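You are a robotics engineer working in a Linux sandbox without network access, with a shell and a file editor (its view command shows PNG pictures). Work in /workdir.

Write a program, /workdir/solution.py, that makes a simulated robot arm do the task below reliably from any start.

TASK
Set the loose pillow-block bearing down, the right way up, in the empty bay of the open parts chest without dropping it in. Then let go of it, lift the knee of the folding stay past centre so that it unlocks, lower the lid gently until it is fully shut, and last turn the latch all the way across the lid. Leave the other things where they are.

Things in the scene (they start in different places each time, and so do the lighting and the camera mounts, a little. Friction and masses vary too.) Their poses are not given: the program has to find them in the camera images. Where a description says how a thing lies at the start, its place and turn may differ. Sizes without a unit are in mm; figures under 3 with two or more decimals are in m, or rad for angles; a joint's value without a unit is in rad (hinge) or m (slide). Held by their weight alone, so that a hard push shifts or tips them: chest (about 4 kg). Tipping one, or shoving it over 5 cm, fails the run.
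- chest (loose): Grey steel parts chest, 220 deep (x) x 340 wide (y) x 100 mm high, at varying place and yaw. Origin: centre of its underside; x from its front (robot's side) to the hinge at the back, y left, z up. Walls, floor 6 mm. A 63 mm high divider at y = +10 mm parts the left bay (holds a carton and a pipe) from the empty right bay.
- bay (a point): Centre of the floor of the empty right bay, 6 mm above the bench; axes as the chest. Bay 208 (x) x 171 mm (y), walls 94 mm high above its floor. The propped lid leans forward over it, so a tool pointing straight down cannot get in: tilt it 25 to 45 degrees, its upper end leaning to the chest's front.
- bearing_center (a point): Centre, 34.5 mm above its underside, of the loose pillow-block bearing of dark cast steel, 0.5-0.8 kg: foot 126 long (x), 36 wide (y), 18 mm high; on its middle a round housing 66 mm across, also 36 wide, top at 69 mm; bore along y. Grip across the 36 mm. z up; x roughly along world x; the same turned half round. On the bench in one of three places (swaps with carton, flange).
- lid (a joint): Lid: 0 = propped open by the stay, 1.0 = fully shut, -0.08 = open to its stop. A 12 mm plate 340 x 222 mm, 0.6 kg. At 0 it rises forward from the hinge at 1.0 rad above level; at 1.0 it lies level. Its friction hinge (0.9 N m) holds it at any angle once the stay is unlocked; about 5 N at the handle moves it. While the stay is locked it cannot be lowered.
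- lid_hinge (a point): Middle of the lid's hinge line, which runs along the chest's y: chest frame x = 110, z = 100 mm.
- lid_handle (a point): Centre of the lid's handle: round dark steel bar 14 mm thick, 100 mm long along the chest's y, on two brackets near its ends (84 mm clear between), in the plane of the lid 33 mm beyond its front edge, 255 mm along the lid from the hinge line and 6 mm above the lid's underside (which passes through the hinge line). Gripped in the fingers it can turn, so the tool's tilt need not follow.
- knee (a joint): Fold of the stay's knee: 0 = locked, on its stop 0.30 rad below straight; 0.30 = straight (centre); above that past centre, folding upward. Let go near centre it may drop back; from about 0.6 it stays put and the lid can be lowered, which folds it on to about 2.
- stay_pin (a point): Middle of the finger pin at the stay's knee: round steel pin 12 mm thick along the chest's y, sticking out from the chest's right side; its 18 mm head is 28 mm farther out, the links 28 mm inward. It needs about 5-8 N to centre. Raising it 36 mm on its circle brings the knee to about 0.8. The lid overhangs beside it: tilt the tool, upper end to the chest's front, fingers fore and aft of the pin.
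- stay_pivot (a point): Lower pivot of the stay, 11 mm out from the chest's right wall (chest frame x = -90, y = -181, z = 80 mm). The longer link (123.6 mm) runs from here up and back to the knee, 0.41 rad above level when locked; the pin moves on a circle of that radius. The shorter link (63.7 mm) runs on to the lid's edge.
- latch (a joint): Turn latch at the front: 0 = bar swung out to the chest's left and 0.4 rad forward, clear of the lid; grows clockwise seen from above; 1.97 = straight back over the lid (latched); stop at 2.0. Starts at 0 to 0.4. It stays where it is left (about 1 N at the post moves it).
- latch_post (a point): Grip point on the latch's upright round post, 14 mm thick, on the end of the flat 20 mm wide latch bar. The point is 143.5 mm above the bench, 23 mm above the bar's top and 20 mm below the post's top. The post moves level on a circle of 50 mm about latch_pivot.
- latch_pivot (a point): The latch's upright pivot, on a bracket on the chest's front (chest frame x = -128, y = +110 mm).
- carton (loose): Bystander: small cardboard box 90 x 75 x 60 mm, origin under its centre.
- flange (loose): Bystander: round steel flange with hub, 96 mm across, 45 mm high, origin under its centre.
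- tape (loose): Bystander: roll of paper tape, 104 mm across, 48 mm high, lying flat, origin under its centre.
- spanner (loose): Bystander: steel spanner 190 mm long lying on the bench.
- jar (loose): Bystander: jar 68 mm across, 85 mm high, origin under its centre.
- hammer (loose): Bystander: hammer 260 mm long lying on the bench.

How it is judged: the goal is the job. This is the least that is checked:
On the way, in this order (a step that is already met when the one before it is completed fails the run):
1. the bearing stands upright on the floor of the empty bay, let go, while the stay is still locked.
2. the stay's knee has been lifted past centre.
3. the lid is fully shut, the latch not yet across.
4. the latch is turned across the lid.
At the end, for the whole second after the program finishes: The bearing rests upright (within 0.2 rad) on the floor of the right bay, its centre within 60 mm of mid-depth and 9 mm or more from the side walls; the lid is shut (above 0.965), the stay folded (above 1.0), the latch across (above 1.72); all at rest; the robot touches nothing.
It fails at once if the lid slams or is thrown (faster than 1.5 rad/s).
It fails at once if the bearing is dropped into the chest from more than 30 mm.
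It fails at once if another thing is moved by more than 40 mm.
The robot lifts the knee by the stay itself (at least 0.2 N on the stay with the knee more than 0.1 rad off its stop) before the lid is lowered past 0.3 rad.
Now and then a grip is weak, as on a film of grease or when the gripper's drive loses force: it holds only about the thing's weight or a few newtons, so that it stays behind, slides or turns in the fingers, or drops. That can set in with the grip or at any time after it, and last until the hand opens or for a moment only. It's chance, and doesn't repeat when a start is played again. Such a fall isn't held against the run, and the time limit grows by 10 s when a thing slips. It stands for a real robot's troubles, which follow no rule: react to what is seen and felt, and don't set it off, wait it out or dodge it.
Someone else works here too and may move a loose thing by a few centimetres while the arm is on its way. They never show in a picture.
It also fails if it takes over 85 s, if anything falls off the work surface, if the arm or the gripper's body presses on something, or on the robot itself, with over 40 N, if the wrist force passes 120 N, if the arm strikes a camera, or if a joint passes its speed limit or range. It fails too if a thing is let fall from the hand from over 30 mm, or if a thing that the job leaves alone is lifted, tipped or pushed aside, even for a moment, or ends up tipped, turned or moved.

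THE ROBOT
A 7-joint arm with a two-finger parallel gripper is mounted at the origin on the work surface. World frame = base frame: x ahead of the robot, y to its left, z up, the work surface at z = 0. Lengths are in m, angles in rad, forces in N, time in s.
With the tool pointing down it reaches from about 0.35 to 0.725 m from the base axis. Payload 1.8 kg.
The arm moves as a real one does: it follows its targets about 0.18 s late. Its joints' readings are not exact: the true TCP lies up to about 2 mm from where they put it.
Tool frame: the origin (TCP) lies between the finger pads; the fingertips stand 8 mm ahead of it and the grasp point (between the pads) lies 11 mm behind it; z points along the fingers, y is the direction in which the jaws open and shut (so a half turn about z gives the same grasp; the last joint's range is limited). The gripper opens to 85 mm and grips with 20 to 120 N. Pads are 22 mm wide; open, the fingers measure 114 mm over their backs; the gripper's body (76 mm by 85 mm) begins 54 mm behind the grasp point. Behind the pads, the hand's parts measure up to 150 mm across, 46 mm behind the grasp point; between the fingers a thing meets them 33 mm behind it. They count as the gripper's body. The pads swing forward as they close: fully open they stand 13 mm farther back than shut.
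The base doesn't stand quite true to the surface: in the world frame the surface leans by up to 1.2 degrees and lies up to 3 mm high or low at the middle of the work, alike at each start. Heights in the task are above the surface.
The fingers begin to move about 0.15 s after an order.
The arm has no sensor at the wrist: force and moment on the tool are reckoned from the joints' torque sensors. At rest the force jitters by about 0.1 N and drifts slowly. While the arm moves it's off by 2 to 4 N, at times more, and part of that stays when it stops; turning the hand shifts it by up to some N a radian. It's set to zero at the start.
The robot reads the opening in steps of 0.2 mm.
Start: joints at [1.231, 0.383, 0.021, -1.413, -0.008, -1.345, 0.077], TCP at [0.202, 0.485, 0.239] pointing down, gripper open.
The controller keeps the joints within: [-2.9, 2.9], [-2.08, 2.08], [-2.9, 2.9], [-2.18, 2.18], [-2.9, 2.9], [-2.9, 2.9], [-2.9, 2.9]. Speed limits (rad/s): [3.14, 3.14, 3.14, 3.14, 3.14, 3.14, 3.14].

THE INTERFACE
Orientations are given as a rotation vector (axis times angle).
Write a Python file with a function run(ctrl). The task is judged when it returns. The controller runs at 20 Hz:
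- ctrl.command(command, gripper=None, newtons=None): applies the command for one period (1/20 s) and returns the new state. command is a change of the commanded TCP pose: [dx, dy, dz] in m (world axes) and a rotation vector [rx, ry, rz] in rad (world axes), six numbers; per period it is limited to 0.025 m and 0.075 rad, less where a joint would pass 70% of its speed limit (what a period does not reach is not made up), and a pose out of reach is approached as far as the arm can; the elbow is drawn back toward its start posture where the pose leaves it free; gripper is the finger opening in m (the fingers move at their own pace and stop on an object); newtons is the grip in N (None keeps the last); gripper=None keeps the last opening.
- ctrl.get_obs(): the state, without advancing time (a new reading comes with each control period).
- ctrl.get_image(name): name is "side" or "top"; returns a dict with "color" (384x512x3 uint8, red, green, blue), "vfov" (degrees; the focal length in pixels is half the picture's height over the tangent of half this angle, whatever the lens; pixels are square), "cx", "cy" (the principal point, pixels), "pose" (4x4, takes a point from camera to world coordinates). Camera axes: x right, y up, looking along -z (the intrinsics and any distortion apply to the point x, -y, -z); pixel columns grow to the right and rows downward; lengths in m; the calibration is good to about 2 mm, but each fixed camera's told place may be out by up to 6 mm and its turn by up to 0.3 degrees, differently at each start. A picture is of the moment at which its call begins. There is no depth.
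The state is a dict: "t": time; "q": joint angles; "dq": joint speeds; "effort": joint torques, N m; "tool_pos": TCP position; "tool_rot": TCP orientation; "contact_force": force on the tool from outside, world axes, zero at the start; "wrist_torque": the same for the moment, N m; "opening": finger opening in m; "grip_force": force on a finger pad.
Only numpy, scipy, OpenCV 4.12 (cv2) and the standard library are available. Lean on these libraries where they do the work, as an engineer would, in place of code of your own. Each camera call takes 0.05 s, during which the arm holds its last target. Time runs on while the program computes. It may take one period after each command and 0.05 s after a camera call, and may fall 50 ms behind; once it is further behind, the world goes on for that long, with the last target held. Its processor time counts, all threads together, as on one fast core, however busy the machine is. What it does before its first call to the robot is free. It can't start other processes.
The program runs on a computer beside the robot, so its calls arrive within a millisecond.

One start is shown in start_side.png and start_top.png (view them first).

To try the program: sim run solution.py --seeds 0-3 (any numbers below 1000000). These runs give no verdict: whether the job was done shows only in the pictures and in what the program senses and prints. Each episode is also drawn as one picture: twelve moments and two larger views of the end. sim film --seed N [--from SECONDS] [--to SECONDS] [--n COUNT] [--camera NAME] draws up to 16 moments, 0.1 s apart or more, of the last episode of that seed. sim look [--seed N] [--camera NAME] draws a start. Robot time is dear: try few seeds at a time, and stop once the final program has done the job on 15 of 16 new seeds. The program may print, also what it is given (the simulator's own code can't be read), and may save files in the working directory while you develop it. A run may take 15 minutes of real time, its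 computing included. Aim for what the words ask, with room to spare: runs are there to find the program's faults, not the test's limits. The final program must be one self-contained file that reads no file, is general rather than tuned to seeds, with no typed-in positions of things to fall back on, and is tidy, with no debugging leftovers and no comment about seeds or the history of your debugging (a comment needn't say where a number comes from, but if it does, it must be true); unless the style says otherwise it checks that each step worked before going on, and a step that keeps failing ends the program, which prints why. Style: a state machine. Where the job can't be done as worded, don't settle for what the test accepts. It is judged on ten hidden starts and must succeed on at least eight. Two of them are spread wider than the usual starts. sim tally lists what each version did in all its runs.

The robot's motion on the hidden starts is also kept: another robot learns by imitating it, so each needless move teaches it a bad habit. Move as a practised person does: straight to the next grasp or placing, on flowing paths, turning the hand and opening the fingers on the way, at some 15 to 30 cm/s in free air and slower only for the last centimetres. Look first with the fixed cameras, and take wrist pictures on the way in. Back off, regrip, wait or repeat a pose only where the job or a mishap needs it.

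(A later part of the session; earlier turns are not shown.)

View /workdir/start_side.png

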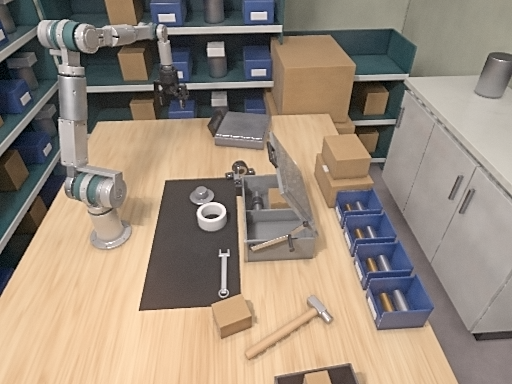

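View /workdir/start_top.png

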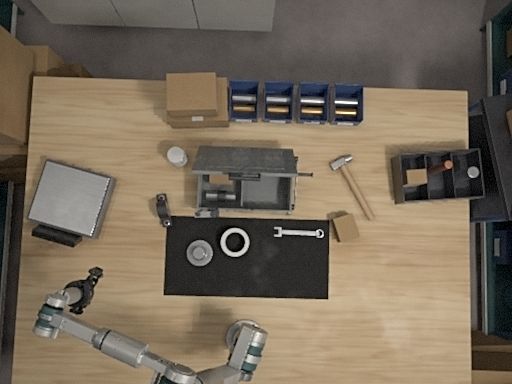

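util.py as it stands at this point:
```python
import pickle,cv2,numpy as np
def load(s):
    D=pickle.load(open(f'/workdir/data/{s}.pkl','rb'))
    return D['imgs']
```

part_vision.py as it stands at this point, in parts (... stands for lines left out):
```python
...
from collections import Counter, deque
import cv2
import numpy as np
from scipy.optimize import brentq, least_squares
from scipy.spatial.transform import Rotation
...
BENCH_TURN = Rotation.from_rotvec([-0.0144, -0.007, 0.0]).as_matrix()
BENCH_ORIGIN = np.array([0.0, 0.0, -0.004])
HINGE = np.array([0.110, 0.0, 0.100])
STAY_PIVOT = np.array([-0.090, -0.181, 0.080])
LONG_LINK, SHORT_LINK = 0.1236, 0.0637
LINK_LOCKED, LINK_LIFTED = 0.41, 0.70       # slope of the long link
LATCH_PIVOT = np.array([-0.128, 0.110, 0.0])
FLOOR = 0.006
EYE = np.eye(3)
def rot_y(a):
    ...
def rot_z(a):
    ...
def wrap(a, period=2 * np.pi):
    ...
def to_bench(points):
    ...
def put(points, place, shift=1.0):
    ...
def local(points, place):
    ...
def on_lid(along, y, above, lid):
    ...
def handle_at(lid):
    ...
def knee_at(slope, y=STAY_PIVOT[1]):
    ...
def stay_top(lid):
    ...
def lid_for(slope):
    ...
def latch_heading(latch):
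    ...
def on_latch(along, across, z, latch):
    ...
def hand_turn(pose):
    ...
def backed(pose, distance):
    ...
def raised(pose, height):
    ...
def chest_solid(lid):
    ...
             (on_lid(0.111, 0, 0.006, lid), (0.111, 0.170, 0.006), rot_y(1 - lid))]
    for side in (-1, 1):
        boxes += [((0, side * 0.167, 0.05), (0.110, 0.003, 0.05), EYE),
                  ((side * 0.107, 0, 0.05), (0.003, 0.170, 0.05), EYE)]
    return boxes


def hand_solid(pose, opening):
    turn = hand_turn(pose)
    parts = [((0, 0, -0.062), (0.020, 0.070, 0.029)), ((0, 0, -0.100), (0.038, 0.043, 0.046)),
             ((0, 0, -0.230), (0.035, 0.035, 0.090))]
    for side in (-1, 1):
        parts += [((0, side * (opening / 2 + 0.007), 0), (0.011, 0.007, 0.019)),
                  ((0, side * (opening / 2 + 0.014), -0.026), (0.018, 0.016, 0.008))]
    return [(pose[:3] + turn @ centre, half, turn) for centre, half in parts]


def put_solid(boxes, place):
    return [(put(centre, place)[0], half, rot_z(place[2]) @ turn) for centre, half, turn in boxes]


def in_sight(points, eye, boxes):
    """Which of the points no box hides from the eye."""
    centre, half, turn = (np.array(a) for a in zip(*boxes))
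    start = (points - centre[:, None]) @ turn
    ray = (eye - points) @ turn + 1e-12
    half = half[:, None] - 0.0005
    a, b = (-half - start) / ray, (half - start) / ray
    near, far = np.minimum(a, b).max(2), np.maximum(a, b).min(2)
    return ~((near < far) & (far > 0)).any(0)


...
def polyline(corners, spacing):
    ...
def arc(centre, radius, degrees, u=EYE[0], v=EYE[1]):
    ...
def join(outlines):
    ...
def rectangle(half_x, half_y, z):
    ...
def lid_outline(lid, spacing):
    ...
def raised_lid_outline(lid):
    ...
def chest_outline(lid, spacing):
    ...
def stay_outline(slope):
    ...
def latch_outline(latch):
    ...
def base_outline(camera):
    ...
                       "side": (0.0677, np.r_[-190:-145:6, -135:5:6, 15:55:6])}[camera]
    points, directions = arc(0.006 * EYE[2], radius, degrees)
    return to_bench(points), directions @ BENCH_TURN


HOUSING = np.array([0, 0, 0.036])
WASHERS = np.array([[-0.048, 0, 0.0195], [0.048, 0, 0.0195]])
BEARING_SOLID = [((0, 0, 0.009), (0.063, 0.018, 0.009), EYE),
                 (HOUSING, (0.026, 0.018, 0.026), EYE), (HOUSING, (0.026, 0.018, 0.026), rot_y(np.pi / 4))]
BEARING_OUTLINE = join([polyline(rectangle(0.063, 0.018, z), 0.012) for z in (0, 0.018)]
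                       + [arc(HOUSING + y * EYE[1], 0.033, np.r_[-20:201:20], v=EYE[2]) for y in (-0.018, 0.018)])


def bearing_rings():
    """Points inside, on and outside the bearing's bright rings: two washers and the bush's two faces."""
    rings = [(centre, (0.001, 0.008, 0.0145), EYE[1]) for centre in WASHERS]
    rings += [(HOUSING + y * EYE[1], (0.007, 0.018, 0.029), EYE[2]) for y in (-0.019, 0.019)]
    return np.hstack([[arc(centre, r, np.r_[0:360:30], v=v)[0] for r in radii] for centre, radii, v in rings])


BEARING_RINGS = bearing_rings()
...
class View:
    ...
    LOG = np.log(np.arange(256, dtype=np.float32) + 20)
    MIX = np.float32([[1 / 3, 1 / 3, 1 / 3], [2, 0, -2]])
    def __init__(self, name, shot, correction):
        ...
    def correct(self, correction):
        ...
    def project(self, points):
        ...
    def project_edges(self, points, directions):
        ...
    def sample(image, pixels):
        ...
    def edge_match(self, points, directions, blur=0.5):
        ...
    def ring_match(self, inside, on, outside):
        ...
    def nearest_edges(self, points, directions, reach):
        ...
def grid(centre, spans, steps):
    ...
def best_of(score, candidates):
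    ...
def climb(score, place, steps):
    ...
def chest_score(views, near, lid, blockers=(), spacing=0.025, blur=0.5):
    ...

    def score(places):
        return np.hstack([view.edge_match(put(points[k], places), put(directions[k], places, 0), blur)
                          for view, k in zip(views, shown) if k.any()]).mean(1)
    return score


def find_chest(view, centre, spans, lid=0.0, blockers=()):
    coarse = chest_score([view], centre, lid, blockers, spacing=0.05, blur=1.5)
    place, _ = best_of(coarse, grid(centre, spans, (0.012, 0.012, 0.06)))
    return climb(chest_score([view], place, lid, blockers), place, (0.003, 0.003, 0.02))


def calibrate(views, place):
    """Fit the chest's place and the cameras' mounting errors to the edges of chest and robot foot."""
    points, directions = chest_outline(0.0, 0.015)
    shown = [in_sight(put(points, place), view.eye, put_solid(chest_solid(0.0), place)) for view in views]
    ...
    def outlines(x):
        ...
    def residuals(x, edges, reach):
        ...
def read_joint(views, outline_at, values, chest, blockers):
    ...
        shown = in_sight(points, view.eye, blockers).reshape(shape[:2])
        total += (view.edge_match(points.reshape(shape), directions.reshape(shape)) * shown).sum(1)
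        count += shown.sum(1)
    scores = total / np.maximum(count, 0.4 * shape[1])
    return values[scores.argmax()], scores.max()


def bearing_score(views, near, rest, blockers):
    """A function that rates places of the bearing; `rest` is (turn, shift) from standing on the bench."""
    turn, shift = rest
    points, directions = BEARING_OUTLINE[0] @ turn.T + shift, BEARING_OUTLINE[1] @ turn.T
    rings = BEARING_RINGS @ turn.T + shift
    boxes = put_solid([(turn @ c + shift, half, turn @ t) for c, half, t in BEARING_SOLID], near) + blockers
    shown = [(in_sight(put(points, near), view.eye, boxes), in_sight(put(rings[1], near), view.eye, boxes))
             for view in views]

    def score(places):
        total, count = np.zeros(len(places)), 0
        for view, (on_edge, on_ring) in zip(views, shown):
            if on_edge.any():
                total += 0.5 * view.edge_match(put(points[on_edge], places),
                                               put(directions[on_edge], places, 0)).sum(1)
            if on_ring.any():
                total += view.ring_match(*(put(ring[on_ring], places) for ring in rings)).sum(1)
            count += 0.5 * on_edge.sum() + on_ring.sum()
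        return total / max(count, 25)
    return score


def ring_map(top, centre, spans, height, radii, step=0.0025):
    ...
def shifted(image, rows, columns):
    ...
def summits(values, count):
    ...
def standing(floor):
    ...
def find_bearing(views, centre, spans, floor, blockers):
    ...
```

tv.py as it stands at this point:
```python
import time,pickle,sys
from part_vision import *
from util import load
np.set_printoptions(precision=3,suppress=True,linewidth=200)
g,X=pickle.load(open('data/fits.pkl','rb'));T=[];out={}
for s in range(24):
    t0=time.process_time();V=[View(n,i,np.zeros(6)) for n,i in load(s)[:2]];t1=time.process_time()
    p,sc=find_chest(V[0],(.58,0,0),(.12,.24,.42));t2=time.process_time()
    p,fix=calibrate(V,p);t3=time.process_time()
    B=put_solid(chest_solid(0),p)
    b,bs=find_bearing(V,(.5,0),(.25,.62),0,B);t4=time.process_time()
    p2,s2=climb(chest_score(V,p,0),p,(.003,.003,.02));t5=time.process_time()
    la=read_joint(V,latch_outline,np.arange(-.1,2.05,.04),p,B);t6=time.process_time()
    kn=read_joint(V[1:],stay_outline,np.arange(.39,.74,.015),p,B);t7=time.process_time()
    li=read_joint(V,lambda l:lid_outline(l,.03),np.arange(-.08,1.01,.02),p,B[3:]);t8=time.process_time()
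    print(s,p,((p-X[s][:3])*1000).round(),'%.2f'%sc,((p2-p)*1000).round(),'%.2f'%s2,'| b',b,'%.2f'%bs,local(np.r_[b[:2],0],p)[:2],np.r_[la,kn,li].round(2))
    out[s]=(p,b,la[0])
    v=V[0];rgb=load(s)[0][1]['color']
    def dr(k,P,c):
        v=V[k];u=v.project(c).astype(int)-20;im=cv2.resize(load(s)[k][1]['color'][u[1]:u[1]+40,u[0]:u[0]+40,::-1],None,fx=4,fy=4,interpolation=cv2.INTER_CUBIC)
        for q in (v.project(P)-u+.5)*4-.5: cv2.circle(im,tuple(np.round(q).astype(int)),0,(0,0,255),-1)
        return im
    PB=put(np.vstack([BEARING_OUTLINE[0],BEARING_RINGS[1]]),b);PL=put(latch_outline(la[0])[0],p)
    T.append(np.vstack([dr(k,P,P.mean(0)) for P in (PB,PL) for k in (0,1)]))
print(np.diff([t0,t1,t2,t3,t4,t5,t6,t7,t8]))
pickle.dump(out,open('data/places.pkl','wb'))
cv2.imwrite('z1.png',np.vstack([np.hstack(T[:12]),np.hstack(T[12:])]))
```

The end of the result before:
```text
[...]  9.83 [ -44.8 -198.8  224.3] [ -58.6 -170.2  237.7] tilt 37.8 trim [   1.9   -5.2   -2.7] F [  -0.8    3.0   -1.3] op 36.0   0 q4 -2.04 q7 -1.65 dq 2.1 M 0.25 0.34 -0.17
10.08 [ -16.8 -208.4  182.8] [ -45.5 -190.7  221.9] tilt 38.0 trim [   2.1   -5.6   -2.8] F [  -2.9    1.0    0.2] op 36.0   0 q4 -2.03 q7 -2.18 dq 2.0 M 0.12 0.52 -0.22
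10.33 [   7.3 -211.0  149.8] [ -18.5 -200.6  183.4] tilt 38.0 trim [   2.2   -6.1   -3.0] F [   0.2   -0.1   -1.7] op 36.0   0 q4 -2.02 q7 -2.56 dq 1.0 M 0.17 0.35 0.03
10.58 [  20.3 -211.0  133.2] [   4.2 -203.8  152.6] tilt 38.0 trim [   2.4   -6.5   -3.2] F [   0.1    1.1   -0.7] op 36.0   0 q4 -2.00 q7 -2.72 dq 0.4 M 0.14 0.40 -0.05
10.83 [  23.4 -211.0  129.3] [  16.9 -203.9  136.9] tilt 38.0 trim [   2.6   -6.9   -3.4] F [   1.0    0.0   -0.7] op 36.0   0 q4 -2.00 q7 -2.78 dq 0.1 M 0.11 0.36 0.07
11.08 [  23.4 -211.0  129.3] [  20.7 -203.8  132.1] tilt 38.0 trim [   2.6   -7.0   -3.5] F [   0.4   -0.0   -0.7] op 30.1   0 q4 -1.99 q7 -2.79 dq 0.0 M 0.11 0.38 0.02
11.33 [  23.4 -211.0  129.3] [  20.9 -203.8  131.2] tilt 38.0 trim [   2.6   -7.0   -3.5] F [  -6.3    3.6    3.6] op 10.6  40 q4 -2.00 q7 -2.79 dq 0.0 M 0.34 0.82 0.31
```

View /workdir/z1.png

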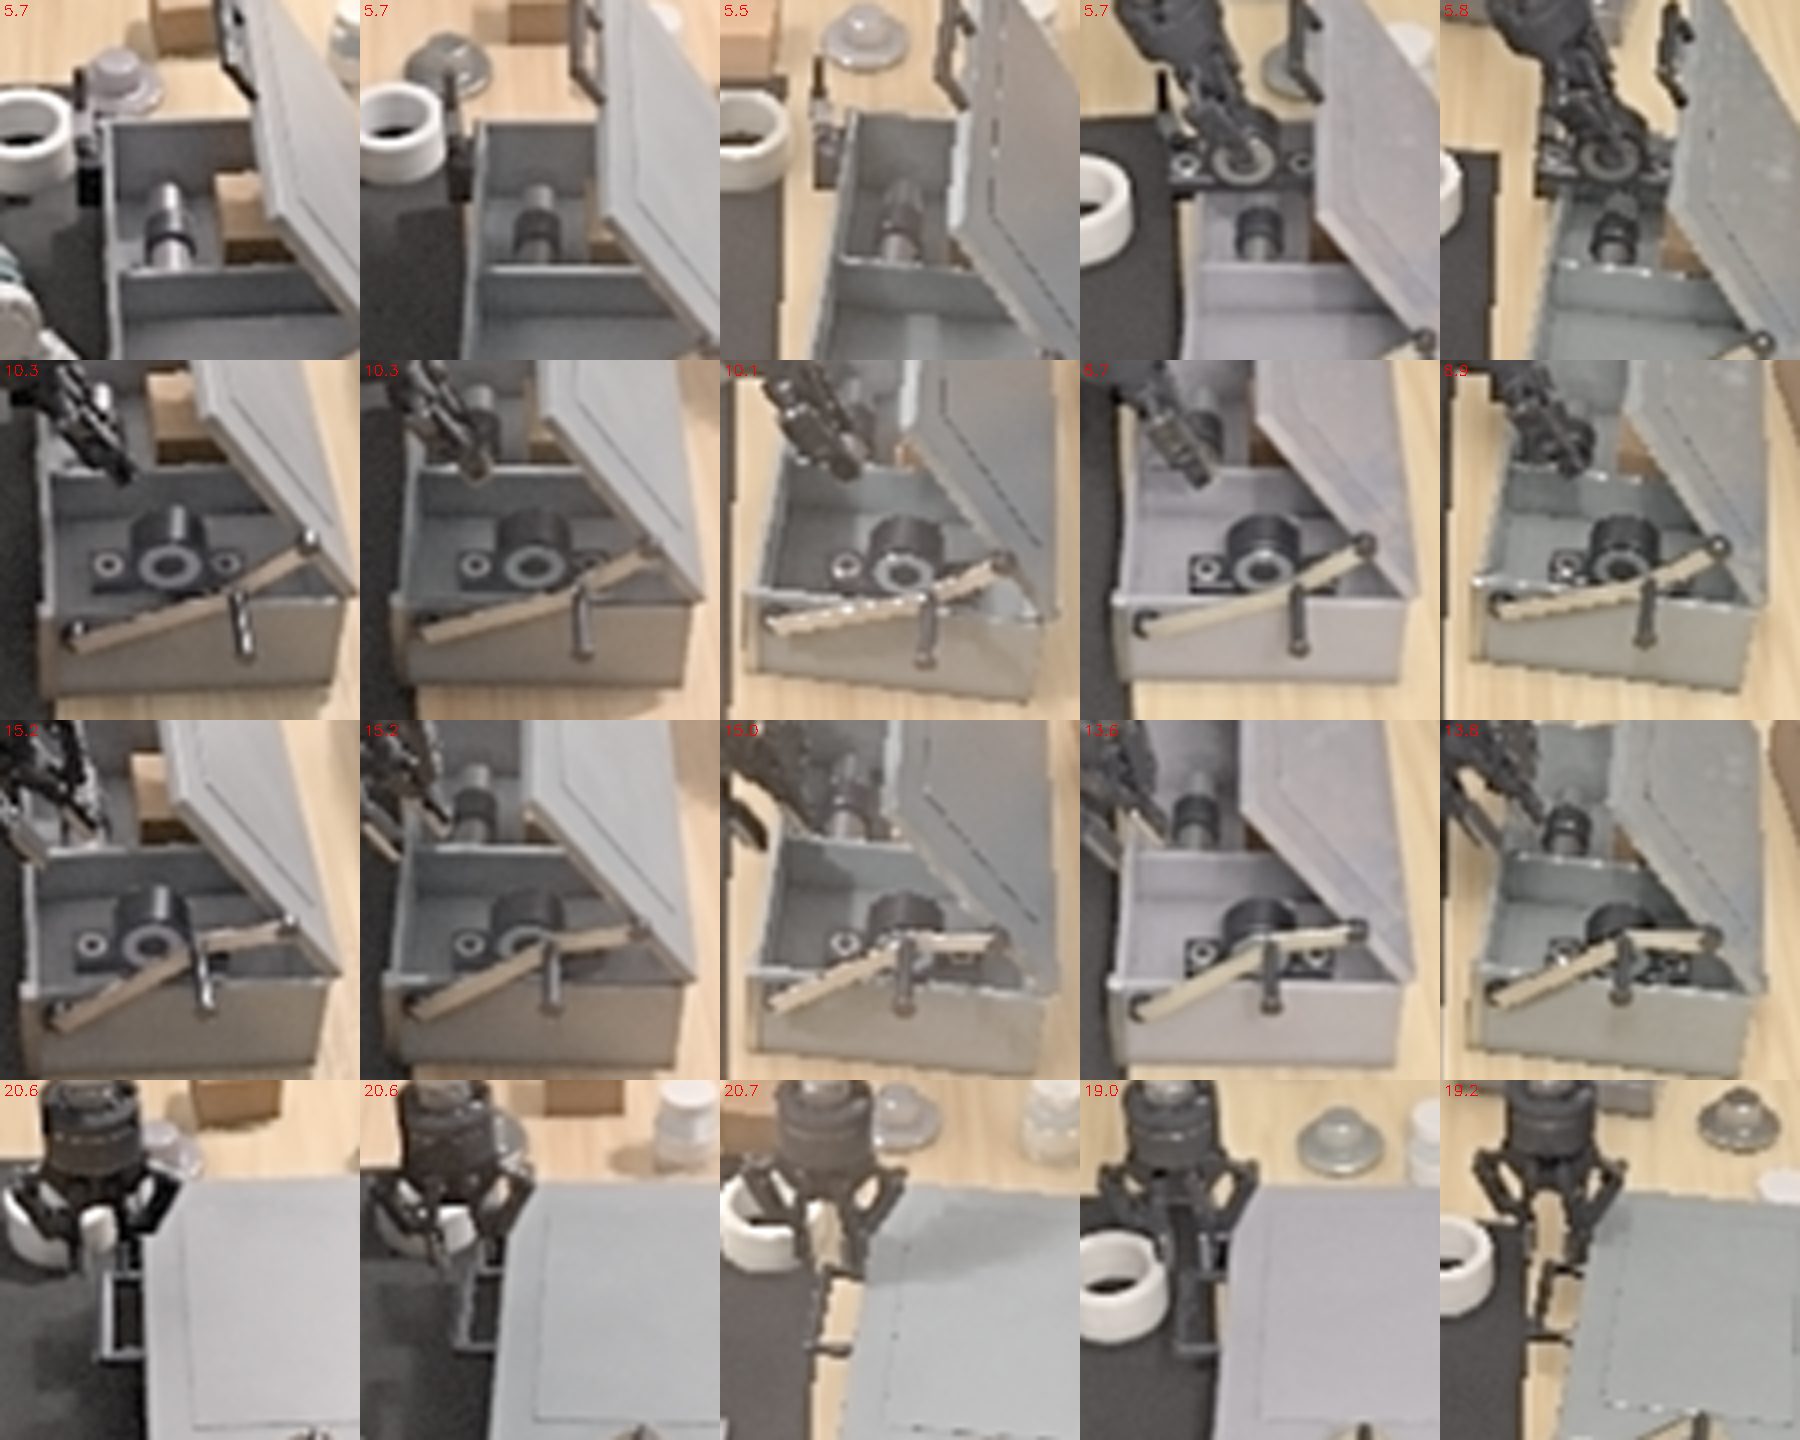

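```bash
cd /workdir; cat > iksim.py <<'E'
import numpy as np,cv2,pickle
from part_vision import rot_y,rot_z
Q0=np.array([1.231,0.383,0.021,-1.413,-0.008,-1.345,0.077]);LIM=np.array([2.9,2.08,2.9,2.18,2.9,2.9,2.9])
OFF=np.array([(0,0,.2136),(0,.0607,0),(0,0,.4412),(0,-.0576,0),(0,0,.3666),(0,-.0397,0),(0,0,.301)]);SG=[1,1,1,-1,1,-1,1]
def fk(q):
    R=np.eye(3);p=np.zeros(3);P=[];A=[]
    for j in range(7):
        p=p+R@OFF[j];P.append(p);A.append(SG[j]*R[:,2 if j%2==0 else 1]);R=R@(rot_z if j%2==0 else rot_y)(SG[j]*q[j])
    A=np.array(A);return p,R@rot_z(3.1412),np.vstack([np.cross(A,p-np.array(P)).T,A.T])
def step(q,c,k):
    p,R,_=fk(q);pt=p+c[:3];Rt=cv2.Rodrigues(np.array(c[3:],float))[0]@R;n=q.copy()
    for it in range(4):
        p,R,J=fk(n);e=np.r_[pt-p,cv2.Rodrigues(Rt@R.T)[0].ravel()];Ji=np.linalg.pinv(J)
        n=n+Ji@e+(k*(np.eye(7)-Ji@J)@(Q0-n) if it==0 else 0)
    return n
if __name__=='__main__':
    np.set_printoptions(precision=2,suppress=True,linewidth=200)
    for s in (0,7,8,3,12):
        L=pickle.load(open(f'logs/{s}.pkl','rb'))[0];Qm=np.array([l[0]['q'] for l in L])
        for k in (0,.005,.01,.02,.04,.08,.16):
            q=Q0.copy();Q=[]
            for l in L: q=step(q,l[1],k);Q.append(q)
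            print(s,k,np.abs(np.array(Q)[:-3]-Qm[3:]).mean(0))
    L=pickle.load(open(f'logs/7.pkl','rb'))[0]
    for l in L[:110:3]: print('%.2f'%l[0]['t'],l[4],l[0]['q'],l[0]['dq'],l[5][:3]*1000)
E
python3 iksim.py
```

```text
0 0 [0.19 0.03 0.23 0.04 0.1  0.01 0.09]
0 0.005 [0.08 0.02 0.1  0.02 0.06 0.01 0.06]
0 0.01 [0.06 0.02 0.08 0.02 0.07 0.01 0.07]
0 0.02 [0.11 0.03 0.15 0.03 0.1  0.01 0.09]
0 0.04 [0.15 0.04 0.19 0.04 0.13 0.01 0.11]
0 0.08 [0.18 0.04 0.23 0.05 0.15 0.01 0.13]
0 0.16 [0.19 0.04 0.24 0.05 0.17 0.02 0.15]
7 0 [0.1  0.15 0.27 0.02 0.15 0.21 0.1 ]
7 0.005 [0.04 0.05 0.07 0.02 0.04 0.06 0.03]
7 0.01 [0.03 0.05 0.04 0.02 0.05 0.03 0.04]
7 0.02 [0.05 0.08 0.05 0.02 0.07 0.04 0.04]
7 0.04 [1.95 0.9  1.3  0.05 1.16 0.36 1.12]
7 0.08 [1.96 0.9  1.31 0.05 1.11 0.36 1.09]
7 0.16 [1.96 0.91 1.31 0.05 1.08 0.36 1.06]
8 0 [0.07 0.02 0.06 0.01 0.05 0.02 0.08]
8 0.005 [0.08 0.02 0.07 0.01 0.05 0.02 0.09]
8 0.01 [0.1  0.03 0.12 0.01 0.07 0.02 0.1 ]
8 0.02 [0.15 0.04 0.18 0.02 0.1  0.02 0.12]
8 0.04 [0.2  0.05 0.24 0.03 0.13 0.03 0.14]
8 0.08 [0.26 0.06 0.31 0.04 0.19 0.04 0.18]
8 0.16 [0.28 0.06 0.34 0.05 0.24 0.04 0.24]
3 0 [0.11 0.16 0.28 0.02 0.18 0.21 0.13]
3 0.005 [0.04 0.07 0.1  0.02 0.07 0.08 0.05]
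3 0.01 [0.03 0.06 0.05 0.02 0.05 0.05 0.04]
3 0.02 [0.04 0.09 0.05 0.02 0.07 0.04 0.05]
3 0.04 [1.93 0.89 1.28 0.05 1.2  0.3  1.17]
3 0.08 [1.95 0.89 1.31 0.05 1.16 0.31 1.14]
3 0.16 [1.96 0.89 1.33 0.06 1.11 0.31 1.09]
12 0 [0.16 0.03 0.19 0.04 0.08 0.01 0.08]
12 0.005 [0.05 0.01 0.07 0.01 0.04 0.01 0.04]
12 0.01 [0.06 0.02 0.08 0.02 0.06 0.01 0.05]
12 0.02 [0.13 0.03 0.16 0.03 0.1  0.01 0.09]
12 0.04 [0.19 0.04 0.22 0.04 0.14 0.01 0.12]
12 0.08 [0.22 0.05 0.27 0.05 0.18 0.02 0.16]
12 0.16 [0.24 0.05 0.28 0.06 0.2  0.02 0.18]
0.51 [0.2  0.48 0.26] [ 1.23  0.38  0.03 -1.41  0.   -1.35  0.08] [-0.   -0.   -0.   -0.   -0.02 -0.   -0.  ] [0. 0. 0.]
0.66 [0.2  0.48 0.26] [ 1.24  0.38  0.02 -1.42 -0.01 -1.35  0.09] [ 0.1  -0.09 -0.07 -0.12 -0.11  0.18  0.11] [ 0.   -0.01 -0.01]
0.81 [0.2  0.47 0.26] [ 1.25  0.35  0.   -1.46 -0.01 -1.33  0.11] [ 0.03 -0.28 -0.18 -0.47 -0.17  0.21  0.16] [ 0.07 -0.1  -0.05]
0.96 [0.21 0.45 0.26] [ 1.25  0.3  -0.03 -1.55 -0.03 -1.29  0.14] [-0.02 -0.38 -0.25 -0.59 -0.11  0.28  0.2 ] [ 0.17 -0.16 -0.1 ]
1.11 [0.22 0.41 0.25] [ 1.25  0.24 -0.07 -1.64 -0.05 -1.25  0.17] [ 0.   -0.39 -0.25 -0.58 -0.2   0.2   0.21] [ 0.2  -0.2  -0.16]
1.26 [0.23 0.38 0.25] [ 1.24  0.19 -0.11 -1.72 -0.07 -1.21  0.2 ] [-0.02 -0.38 -0.24 -0.56 -0.18  0.27  0.22] [ 0.23 -0.21 -0.23]
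1.41 [0.24 0.34 0.25] [ 1.24  0.13 -0.14 -1.8  -0.1  -1.17  0.23] [-0.06 -0.37 -0.23 -0.52 -0.19  0.25  0.22] [ 0.28 -0.24 -0.3 ]
1.56 [0.25 0.3  0.24] [ 1.23  0.08 -0.18 -1.88 -0.13 -1.13  0.26] [-0.1  -0.36 -0.23 -0.48 -0.22  0.24  0.2 ] [ 0.33 -0.27 -0.37]
1.71 [0.26 0.27 0.24] [ 1.21  0.02 -0.21 -1.95 -0.16 -1.1   0.29] [-0.13 -0.35 -0.23 -0.44 -0.23  0.23  0.18] [ 0.36 -0.3  -0.44]
1.86 [0.27 0.23 0.24] [ 1.19 -0.03 -0.25 -2.01 -0.2  -1.06  0.32] [-0.12 -0.33 -0.34 -0.39 -0.25  0.23  0.14] [ 0.39 -0.32 -0.5 ]
2.01 [0.28 0.19 0.23] [ 1.16 -0.08 -0.3  -2.06 -0.24 -1.03  0.34] [-0.18 -0.32 -0.28 -0.33 -0.19  0.21  0.1 ] [ 0.38 -0.29 -0.56]
2.16 [0.29 0.16 0.23] [ 1.13 -0.13 -0.34 -2.11 -0.27 -1.01  0.35] [-0.19 -0.33 -0.32 -0.21 -0.25  0.09  0.03] [ 0.35 -0.23 -0.61]
2.31 [0.3  0.12 0.23] [ 1.1  -0.18 -0.39 -2.13 -0.31 -1.    0.35] [-0.22 -0.34 -0.31 -0.06 -0.23 -0.   -0.05] [ 0.34 -0.17 -0.67]
2.46 [0.31 0.09 0.24] [ 1.07 -0.22 -0.43 -2.13 -0.34 -1.    0.34] [-0.25 -0.28 -0.34 -0.   -0.19 -0.   -0.12] [ 0.31 -0.12 -0.74]
2.61 [0.32 0.05 0.25] [ 1.03 -0.26 -0.49 -2.13 -0.37 -1.    0.31] [-0.24 -0.2  -0.41  0.   -0.16  0.11 -0.18] [ 0.29 -0.07 -0.78]
2.76 [0.33 0.02 0.25] [ 1.   -0.29 -0.56 -2.13 -0.38 -0.97  0.28] [-0.19 -0.17 -0.52  0.01 -0.09  0.22 -0.24] [ 0.31 -0.01 -0.78]
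2.91 [ 0.34 -0.02  0.25] [ 0.97 -0.29 -0.64 -2.13 -0.39 -0.93  0.24] [-0.13 -0.01 -0.63  0.05 -0.01  0.36 -0.33] [ 0.37  0.06 -0.73]
3.06 [ 0.35 -0.05  0.25] [ 0.95 -0.27 -0.74 -2.12 -0.37 -0.86  0.17] [-0.18  0.25 -0.73  0.08  0.31  0.54 -0.62] [ 0.43  0.11 -0.67]
3.21 [ 0.36 -0.09  0.24] [ 0.94 -0.22 -0.88 -2.1  -0.29 -0.77  0.04] [ 0.14  0.58 -1.22  0.15  0.87  0.67 -1.05] [ 0.49  0.11 -0.6 ]
3.36 [ 0.37 -0.12  0.23] [ 1.05 -0.12 -1.12 -2.08 -0.16 -0.68 -0.08] [ 1.47  0.42 -1.83  0.06  0.67  0.45 -0.42] [ 0.59  0.09 -0.47]
3.51 [ 0.38 -0.15  0.22] [ 1.31 -0.12 -1.4  -2.08 -0.18 -0.62 -0.05] [ 1.63 -0.38 -1.63  0.01 -0.74  0.38  0.71] [ 0.81 -0.57 -0.43]
3.66 [ 0.39 -0.18  0.21] [ 1.49 -0.2  -1.59 -2.08 -0.29 -0.58  0.03] [ 0.69 -0.59 -0.86  0.   -0.63  0.16  0.18] [ 1.04 -2.95 -0.68]
3.81 [ 0.39 -0.21  0.19] [ 1.54 -0.31 -1.67 -2.06 -0.37 -0.58 -0.01] [ 0.08 -0.86 -0.26  0.26 -0.43 -0.18 -0.79] [ 1.34 -6.08 -0.92]
3.96 [ 0.39 -0.23  0.18] [ 1.53 -0.45 -1.69 -2.01 -0.43 -0.63 -0.17] [-0.05 -0.97 -0.03  0.39 -0.36 -0.48 -1.2 ] [ 1.62 -9.07 -1.09]
4.21 [ 0.39 -0.27  0.15] [ 1.52 -0.65 -1.7  -1.92 -0.5  -0.75 -0.42] [ 0.11 -0.66 -0.08  0.3  -0.36 -0.37 -0.67] [  1.88 -10.78  -1.2 ]
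4.36 [ 0.4  -0.29  0.13] [ 1.55 -0.73 -1.72 -1.89 -0.55 -0.77 -0.49] [ 0.26 -0.33 -0.18  0.04 -0.3  -0.   -0.09] [  2.17 -11.11  -1.27]
4.56 [ 0.41 -0.29  0.11] [ 1.61 -0.77 -1.76 -1.89 -0.61 -0.74 -0.46] [ 0.26 -0.12 -0.18 -0.06 -0.18  0.19  0.2 ] [  2.48 -11.4   -1.31]
4.76 [ 0.42 -0.28  0.08] [ 1.67 -0.79 -1.8  -1.91 -0.67 -0.69 -0.41] [ 0.26 -0.09 -0.22 -0.04 -0.44  0.25  0.21] [  2.69 -11.64  -1.44]
4.91 [ 0.43 -0.28  0.07] [ 1.7  -0.8  -1.82 -1.91 -0.7  -0.66 -0.38] [ 0.16 -0.08 -0.12 -0.04 -0.21  0.13  0.14] [  2.86 -11.9   -1.64]
5.06 [ 0.44 -0.27  0.06] [ 1.71 -0.81 -1.84 -1.92 -0.73 -0.65 -0.36] [ 0.06 -0.06 -0.03 -0.01 -0.13  0.04  0.08] [  3.02 -12.16  -1.88]
5.21 [ 0.44 -0.27  0.06] [ 1.72 -0.82 -1.84 -1.92 -0.74 -0.65 -0.35] [-0.   -0.04  0.   -0.   -0.04  0.    0.04] [  3.12 -12.34  -2.05]
5.36 [ 0.44 -0.27  0.06] [ 1.72 -0.83 -1.84 -1.92 -0.75 -0.65 -0.36] [ 0.   -0.03  0.05 -0.01  0.07 -0.04  0.08] [  3.12 -12.34  -2.05]
5.51 [ 0.44 -0.27  0.06] [ 1.71 -0.83 -1.83 -1.92 -0.75 -0.65 -0.35] [-0.03 -0.04  0.04  0.   -0.04 -0.02  0.03] [  3.12 -12.34  -2.05]
5.76 [ 0.44 -0.27  0.06] [ 1.71 -0.84 -1.82 -1.92 -0.76 -0.66 -0.34] [-0.01 -0.01  0.02  0.   -0.04 -0.03  0.03] [  3.16 -12.64  -2.13]
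5.91 [ 0.44 -0.27  0.06] [ 1.7  -0.84 -1.81 -1.92 -0.74 -0.68 -0.34] [-0.13 -0.    0.16  0.02  0.25 -0.23  0.12] [  3.31 -13.75  -2.32]
6.06 [ 0.43 -0.27  0.07] [ 1.68 -0.83 -1.77 -1.9  -0.73 -0.72 -0.35] [-0.17  0.11  0.3   0.21  0.17 -0.27 -0.37] [  3.61 -15.63  -2.39]
6.21 [ 0.44 -0.27  0.09] [ 1.65 -0.81 -1.72 -1.87 -0.7  -0.76 -0.37] [-0.16  0.13  0.26  0.15  0.19 -0.28 -0.02] [  3.8  -15.9   -2.56]
```

```bash
cd /workdir; python3 - <<'E'
s=open('part_vision.py').read()
s=s.replace('''def hand_solid(''','''def stay_solid(slope):
    knee = knee_at(slope)
    boxes = [(knee_at(slope, -0.211), (0.008, 0.030, 0.008), EYE)]
    for a, b in ((STAY_PIVOT, knee), (knee, stay_top(lid_for(slope)))):
        x, _, z = b - a
        boxes.append(((a + b) / 2, (np.hypot(x, z) / 2, 0.005, 0.009), rot_y(-np.arctan2(z, x))))
    return boxes


def latch_solid(latch):
    turn = rot_z(latch_heading(latch))
    return [(on_latch(0, 0, 0.090, latch), (0.018, 0.018, 0.036), EYE),
            (on_latch(0.030, 0, 0.1175, latch), (0.032, 0.010, 0.003), turn),
            (on_latch(0.050, 0, 0.142, latch), (0.007, 0.007, 0.0215), turn)]


def hand_solid(''')
s=s.replace('''def in_sight(''','''def gap(points, boxes):
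    """The least distance from the points to the boxes, negative inside."""
    centre, half, turn = (np.array(a) for a in zip(*boxes))
    beyond = np.abs((points - centre[:, None]) @ turn) - half[:, None]
    return (np.linalg.norm(np.maximum(beyond, 0), axis=2) + np.minimum(beyond.max(2), 0)).min()


def points_of(boxes):
    return np.vstack([centre + grid((0, 0, 0), half, 2 * np.array(half) / np.ceil(np.array(half) / 0.01)) @ turn.T
                      for centre, half, turn in boxes])


def in_sight(''')
s=s.replace('''def find_chest(view, centre, spans, lid=0.0, blockers=()):
    coarse = chest_score([view], centre, lid, blockers, spacing=0.05, blur=1.5)
    place, _ = best_of(coarse, grid(centre, spans, (0.012, 0.012, 0.06)))
    return climb(chest_score([view], place, lid, blockers), place, (0.003, 0.003, 0.02))
''','''def find_chest(views, centre, spans, lid=0.0, blockers=()):
    coarse = chest_score(views, centre, lid, blockers, spacing=0.05, blur=1.5)
    place, _ = best_of(coarse, grid(centre, spans, (0.012, 0.012, 0.06)))
    return climb(chest_score(views, place, lid, blockers), place, (0.003, 0.003, 0.02))
''')
a=s.index('def bearing_score');
s=s[:a]+'''def bearing_score(views, near, floor, blockers):
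    """A function that rates places of the bearing, upright at the height `floor`."""
    up = floor * EYE[2]
    points, directions, rings = BEARING_OUTLINE[0] + up, BEARING_OUTLINE[1], BEARING_RINGS + up
    boxes = put_solid([(centre + up, half, turn) for centre, half, turn in BEARING_SOLID], near) + blockers
    shown = [(in_sight(put(points, near), view.eye, boxes), in_sight(put(rings[1], near), view.eye, boxes))
             for view in views]

    def score(places):
        total, count = np.zeros(len(places)), 0
        for view, (on_edge, on_ring) in zip(views, shown):
            if on_edge.any():
                total += 0.5 * view.edge_match(put(points[on_edge], places),
                                               put(directions[on_edge], places, 0)).sum(1)
            if on_ring.any():
                total += view.ring_match(*(put(ring[on_ring], places) for ring in rings)).sum(1)
            count += 0.5 * on_edge.sum() + on_ring.sum()
        return total / max(count, 25)
    return score


def fit_bearing(views, near, floor, blockers):
    return climb(bearing_score(views, near, floor, blockers), near, (0.002, 0.002, 0.04))


def washer_spots(view, centre, spans, floor, count, step=0.0025):
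    """The points of a level patch round which a washer's bright ring shows most clearly."""
    spots = grid(centre, spans, (step, step))
    spots = spots.reshape(len(np.unique(spots[:, 0])), -1, 2)
    heights = np.full(spots.shape[:2], floor + WASHERS[0, 2])
    patch = view.sample(view.brightness, view.project(np.dstack([spots, heights])))

    def around(radius, angle):
        shift = np.float32([[1, 0, radius / step * np.cos(angle)], [0, 1, radius / step * np.sin(angle)]])
        return cv2.warpAffine(patch, shift, patch.shape[::-1], borderMode=cv2.BORDER_REPLICATE)

    rings = 0
    for angle in np.radians(np.r_[0:360:45]):
        inside, on, outside = (around(radius, angle) for radius in WASHER_RADII)
        rings += np.tanh((on - np.maximum(inside, outside)) / 0.4)
    peaks = np.where(rings >= cv2.dilate(rings, np.ones((7, 7))), rings, -np.inf)
    return spots.reshape(-1, 2)[np.argsort(-peaks, None)[:count]]


def find_bearing(views, centre, spans, floor, blockers, count=4):
    """The likeliest place of the upright bearing, starting from either washer, and its score."""
    yaws = np.arange(-np.pi, np.pi, 0.06)
    offsets = WASHERS[1, 0] * np.c_[np.cos(yaws), np.sin(yaws)]
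    found = []
    for view in views:
        for spot in washer_spots(view, centre, spans, floor, count):
            score = bearing_score(views, np.r_[spot, 0], floor, [])
            place, _ = best_of(score, np.c_[spot - offsets, wrap(yaws, np.pi)])
            found.append(fit_bearing(views, place, floor, blockers))
    return max(found, key=lambda candidate: candidate[1])
'''
s=s.replace("BEARING_SOLID = [","WASHER_RADII = 0.001, 0.008, 0.0145         # in the hole, on the washer, outside it\nBEARING_SOLID = [").replace("(centre, (0.001, 0.008, 0.0145), EYE[1])","(centre, WASHER_RADII, EYE[1])")
open('part_vision.py','w').write(s)
E
cat > tv2.py <<'E'
import time,pickle
exec(open('part_vision.py').read())
np.set_printoptions(precision=3,suppress=True,linewidth=200)
P=pickle.load(open('data/places.pkl','rb'));rng=np.random.default_rng(0)
for s in (0,3,7,8,11,12,19):
    L,I,ch,co=pickle.load(open(f'logs/{s}.pkl','rb'));print('seed',s)
    for k in range(2,len(I),2):
        V=[View(i[1],i[2],co[i[1]]) for i in I[k:k+2]];hand=hand_solid(I[k][3],I[k][4])
        lid=0 if k<10 else .058 if k<12 else 1
        B=put_solid(chest_solid(lid)+stay_solid(.41 if k<10 else .7)+latch_solid(P[s][2]),ch)+hand;msg=''
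        if k<6:
            t=time.process_time();b,sc=find_bearing(V,P[s][1][:2],(.11,.07),0,B);msg='bearing %s %.2f %dms'%(((b-P[s][1])*1000).round(),sc,(time.process_time()-t)*1000)
        if k==6:
            p=I[k+1][3];near=np.r_[p[:2],p[3]];B2=B[:-7]+hand_solid(p,.036);b,sc=fit_bearing(V[1:],near,p[2]-.052,B2);msg='held %s %.2f'%(((b-near)*1000).round(),sc)
        if k in(8,10):
            c=put((0,-.075,0),ch)[0,:2];b,sc=find_bearing(V,c,(.1,.08),FLOOR,B);near=np.r_[put((0,-.07,0),ch)[0,:2],ch[2]]
            msg='bay %s %.2f local %.2f side %.2f'%((local(np.r_[b[:2],0],ch)*1000).round(),sc,fit_bearing(V,near,FLOOR,B)[1],fit_bearing(V[1:],near,FLOOR,B)[1])
        off=ch+rng.uniform(-1,1,3)*[.04,.04,.12];t=time.process_time();p,sc=find_chest(V,off,(.048,.048,.12),lid,hand);t=time.process_time()-t
        f=chest_score(V,ch,lid,hand)
        print('  ',k,'chest',((p-ch)*1000).round(),'%.2f at old %.2f off %.2f %dms'%(sc,f(ch[None])[0],f(off[None])[0],t*1000),msg)
# false positives of bearing
for s in range(0,24,3):
    from util import load
    V=[View(n,i,np.zeros(6)) for n,i in load(s)[:2]];p,fix=calibrate(V,P[s][0]);B=put_solid(chest_solid(0)+stay_solid(.41),p);y=-.33*np.sign(P[s][1][1])
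    print(s,find_bearing(V,(.5,y),(.27,.45),0,B),find_bearing(V,put((0,-.075,0),p)[0,:2],(.1,.08),FLOOR,B)[1].round(2),find_bearing(V,(.5,0),(.27,.65),0,B))
E
python3 tv2.py
```

```text
seed 0
   2 chest [ 0. -2.  5.] 0.58 at old 0.57 off 0.26 31ms bearing [-0.  0.  2.] 0.45 128ms
   4 chest [ 0. -2.  4.] 0.58 at old 0.57 off 0.22 48ms bearing [  1.   1. -18.] 0.43 118ms
   6 chest [ 0.  0. -5.] 0.56 at old 0.56 off 0.26 33ms held [  0.  -2. -10.] 0.68
   8 chest [ 0.  1. -4.] 0.58 at old 0.57 off 0.14 25ms bay [  3. -72.   0.] 0.37 local 0.32 side 0.52
   10 chest [ 0.  1. 15.] 0.55 at old 0.53 off 0.15 27ms bay [  6. -72.   0.] 0.50 local 0.43 side 0.53
   12 chest [ 1.  1. 10.] 0.55 at old 0.51 off 0.18 28ms 
   14 chest [ 0. -0. 22.] 0.54 at old 0.50 off 0.30 25ms 
seed 3
   2 chest [ 1.  1. -5.] 0.56 at old 0.56 off 0.15 27ms bearing [-14.  21. -10.] 0.66 119ms
   4 chest [ 1.  0. -6.] 0.58 at old 0.57 off 0.31 32ms bearing [-12.  21.   8.] 0.64 116ms
   6 chest [ 1.  1. -4.] 0.57 at old 0.56 off 0.14 30ms held [ -5.  -4. -30.] 0.73
   8 chest [ 1.  1. -3.] 0.56 at old 0.56 off 0.27 26ms bay [ -9. -61.   0.] 0.51 local -0.10 side -0.06
   10 chest [ 2.  1. -1.] 0.56 at old 0.51 off 0.25 27ms bay [ -9. -61.   0.] 0.49 local -0.01 side 0.01
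   12 chest [  0.   3. -11.] 0.64 at old 0.64 off 0.20 26ms 
   14 chest [-0.  0. -3.] 0.66 at old 0.61 off 0.22 28ms 
seed 7
   2 chest [ 1.  1. -1.] 0.57 at old 0.56 off 0.37 30ms bearing [-1. -0. 20.] 0.59 116ms
   4 chest [ 1. -0. -0.] 0.57 at old 0.56 off 0.10 23ms bearing [-0. -0. 12.] 0.57 112ms
   6 chest [0. 0. 4.] 0.57 at old 0.56 off 0.08 28ms held [ 1. -6. 20.] 0.60
   8 chest [0. 0. 4.] 0.54 at old 0.54 off 0.15 24ms bay [ -5. -63.   0.] 0.39 local 0.36 side 0.57
   10 chest [  3.   1. -22.] 0.52 at old 0.51 off 0.21 23ms bay [ -7. -63.   0.] 0.48 local 0.02 side 0.04
   12 chest [ 0.  1. -8.] 0.63 at old 0.61 off 0.13 23ms 
   14 chest [-1.  1. -3.] 0.58 at old 0.56 off 0.24 21ms 
seed 8
   2 chest [ 0. -1.  1.] 0.55 at old 0.54 off 0.30 26ms bearing [ 7. 12.  2.] 0.42 130ms
   4 chest [-0. -1.  3.] 0.55 at old 0.55 off 0.12 25ms bearing [ 8. 12. 30.] 0.34 138ms
   6 chest [ 1. -1. -2.] 0.53 at old 0.52 off 0.19 30ms held [  5.  -1. -10.] 0.53
   8 chest [ 0. -0. -5.] 0.54 at old 0.55 off 0.24 24ms bay [ -0. -58.   0.] 0.36 local 0.26 side 0.50
   10 chest [ 2. -0. -1.] 0.53 at old 0.49 off 0.32 28ms bay [  2. -62.   0.] 0.51 local 0.05 side 0.38
   12 chest [-1. -3. -8.] 0.66 at old 0.64 off 0.19 25ms 
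   14 chest [-1. -3. -6.] 0.64 at old 0.63 off 0.46 24ms 
seed 11
   2 chest [-0.  0.  1.] 0.54 at old 0.54 off 0.31 31ms bearing [ 1. -0. 10.] 0.59 137ms
   4 chest [ 0. -0. -0.] 0.54 at old 0.54 off 0.10 30ms bearing [ 0. -1. 10.] 0.55 137ms
   6 chest [ 0. -0.  4.] 0.54 at old 0.54 off 0.12 30ms held [  1.  -2. -30.] 0.61
   8 chest [-0. -1.  5.] 0.52 at old 0.52 off 0.11 22ms bay [  3. -70.   0.] 0.32 local 0.29 side 0.46
   10 chest [-0.  0. 24.] 0.54 at old 0.49 off 0.14 28ms bay [  6. -71.   0.] 0.44 local 0.38 side 0.55
   12 chest [1. 1. 6.] 0.50 at old 0.48 off 0.24 24ms 
   14 chest [2. 6. 4.] 0.51 at old 0.46 off 0.20 25ms 
seed 12
   2 chest [ 0. -1.  8.] 0.52 at old 0.50 off 0.28 31ms bearing [-1.  0.  2.] 0.53 135ms
   4 chest [ 2. -2. -3.] 0.52 at old 0.50 off 0.12 27ms bearing [-0. -0. 20.] 0.52 112ms
   6 chest [ 1. -0.  4.] 0.51 at old 0.49 off 0.14 28ms held [ 0.  3. 30.] 0.54
   8 chest [-2.  3. -7.] 0.50 at old 0.49 off 0.25 25ms bay [  3. -71.   0.] 0.31 local 0.29 side 0.56
   10 chest [ 4. -0. -4.] 0.52 at old 0.49 off 0.13 28ms bay [  4. -68.   0.] 0.49 local 0.43 side 0.63
   12 chest [  6.  -2. -13.] 0.55 at old 0.51 off 0.35 26ms 
   14 chest [ 3. -1. -2.] 0.54 at old 0.48 off 0.40 27ms 
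seed 19
   2 chest [ 0.  2. -5.] 0.49 at old 0.48 off 0.13 23ms bearing [ 0. -0.  0.] 0.43 129ms
   4 chest [ 1.  2. -2.] 0.49 at old 0.48 off 0.28 24ms bearing [ -1.   1. -22.] 0.40 111ms
   6 chest [ 1.  1. -6.] 0.47 at old 0.47 off 0.16 24ms held [  1.   6. -10.] 0.35
   8 chest [ 1.  1. -5.] 0.49 at old 0.48 off 0.25 21ms bay [  2. -62.   0.] 0.28 local 0.28 side 0.61
   10 chest [-0.  0. 13.] 0.47 at old 0.46 off 0.13 23ms bay [  4. -67.   0.] 0.36 local 0.33 side 0.51
   12 chest [ 6. -2.  5.] 0.53 at old 0.50 off 0.21 25ms 
   14 chest [ 4. -3. 20.] 0.53 at old 0.49 off 0.15 24ms 
0 (array([ 0.675, -0.618, -1.442]), np.float64(0.10680292233699511)) 0.08 (array([ 0.538,  0.458, -0.032]), np.float64(0.4545737786021659))
3 (array([ 0.455, -0.129, -1.563]), np.float64(0.22026236812073982)) 0.11 (array([ 0.525, -0.324,  0.04 ]), np.float64(0.6638842947114774))
6 (array([ 0.394, -0.216,  1.29 ]), np.float64(0.14625170230865478)) 0.09 (array([0.58 , 0.353, 0.42 ]), np.float64(0.3843551383817137))
9 (array([ 0.514,  0.138, -1.612]), np.float64(0.16824086538449987)) 0.11 (array([ 0.525, -0.331, -0.173]), np.float64(0.6253213921056585))
12 (array([ 0.395, -0.233,  1.43 ]), np.float64(0.18340812975934928)) 0.15 (array([ 0.393,  0.242, -0.123]), np.float64(0.48366441451963577))
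15 (array([ 0.539, -0.808,  1.488]), np.float64(0.17395341728787972)) 0.08 (array([ 0.512,  0.328, -0.153]), np.float64(0.42547767639160156))
18 (array([ 0.582,  0.151, -1.462]), np.float64(0.12679705900304458)) 0.16 (array([ 0.455, -0.344,  0.34 ]), np.float64(0.5653720667332779))
21 (array([ 0.464,  0.209, -1.553]), np.float64(0.19693139268846935)) 0.07 (array([ 0.52 , -0.357, -0.282]), np.float64(0.6172986513207316))
```

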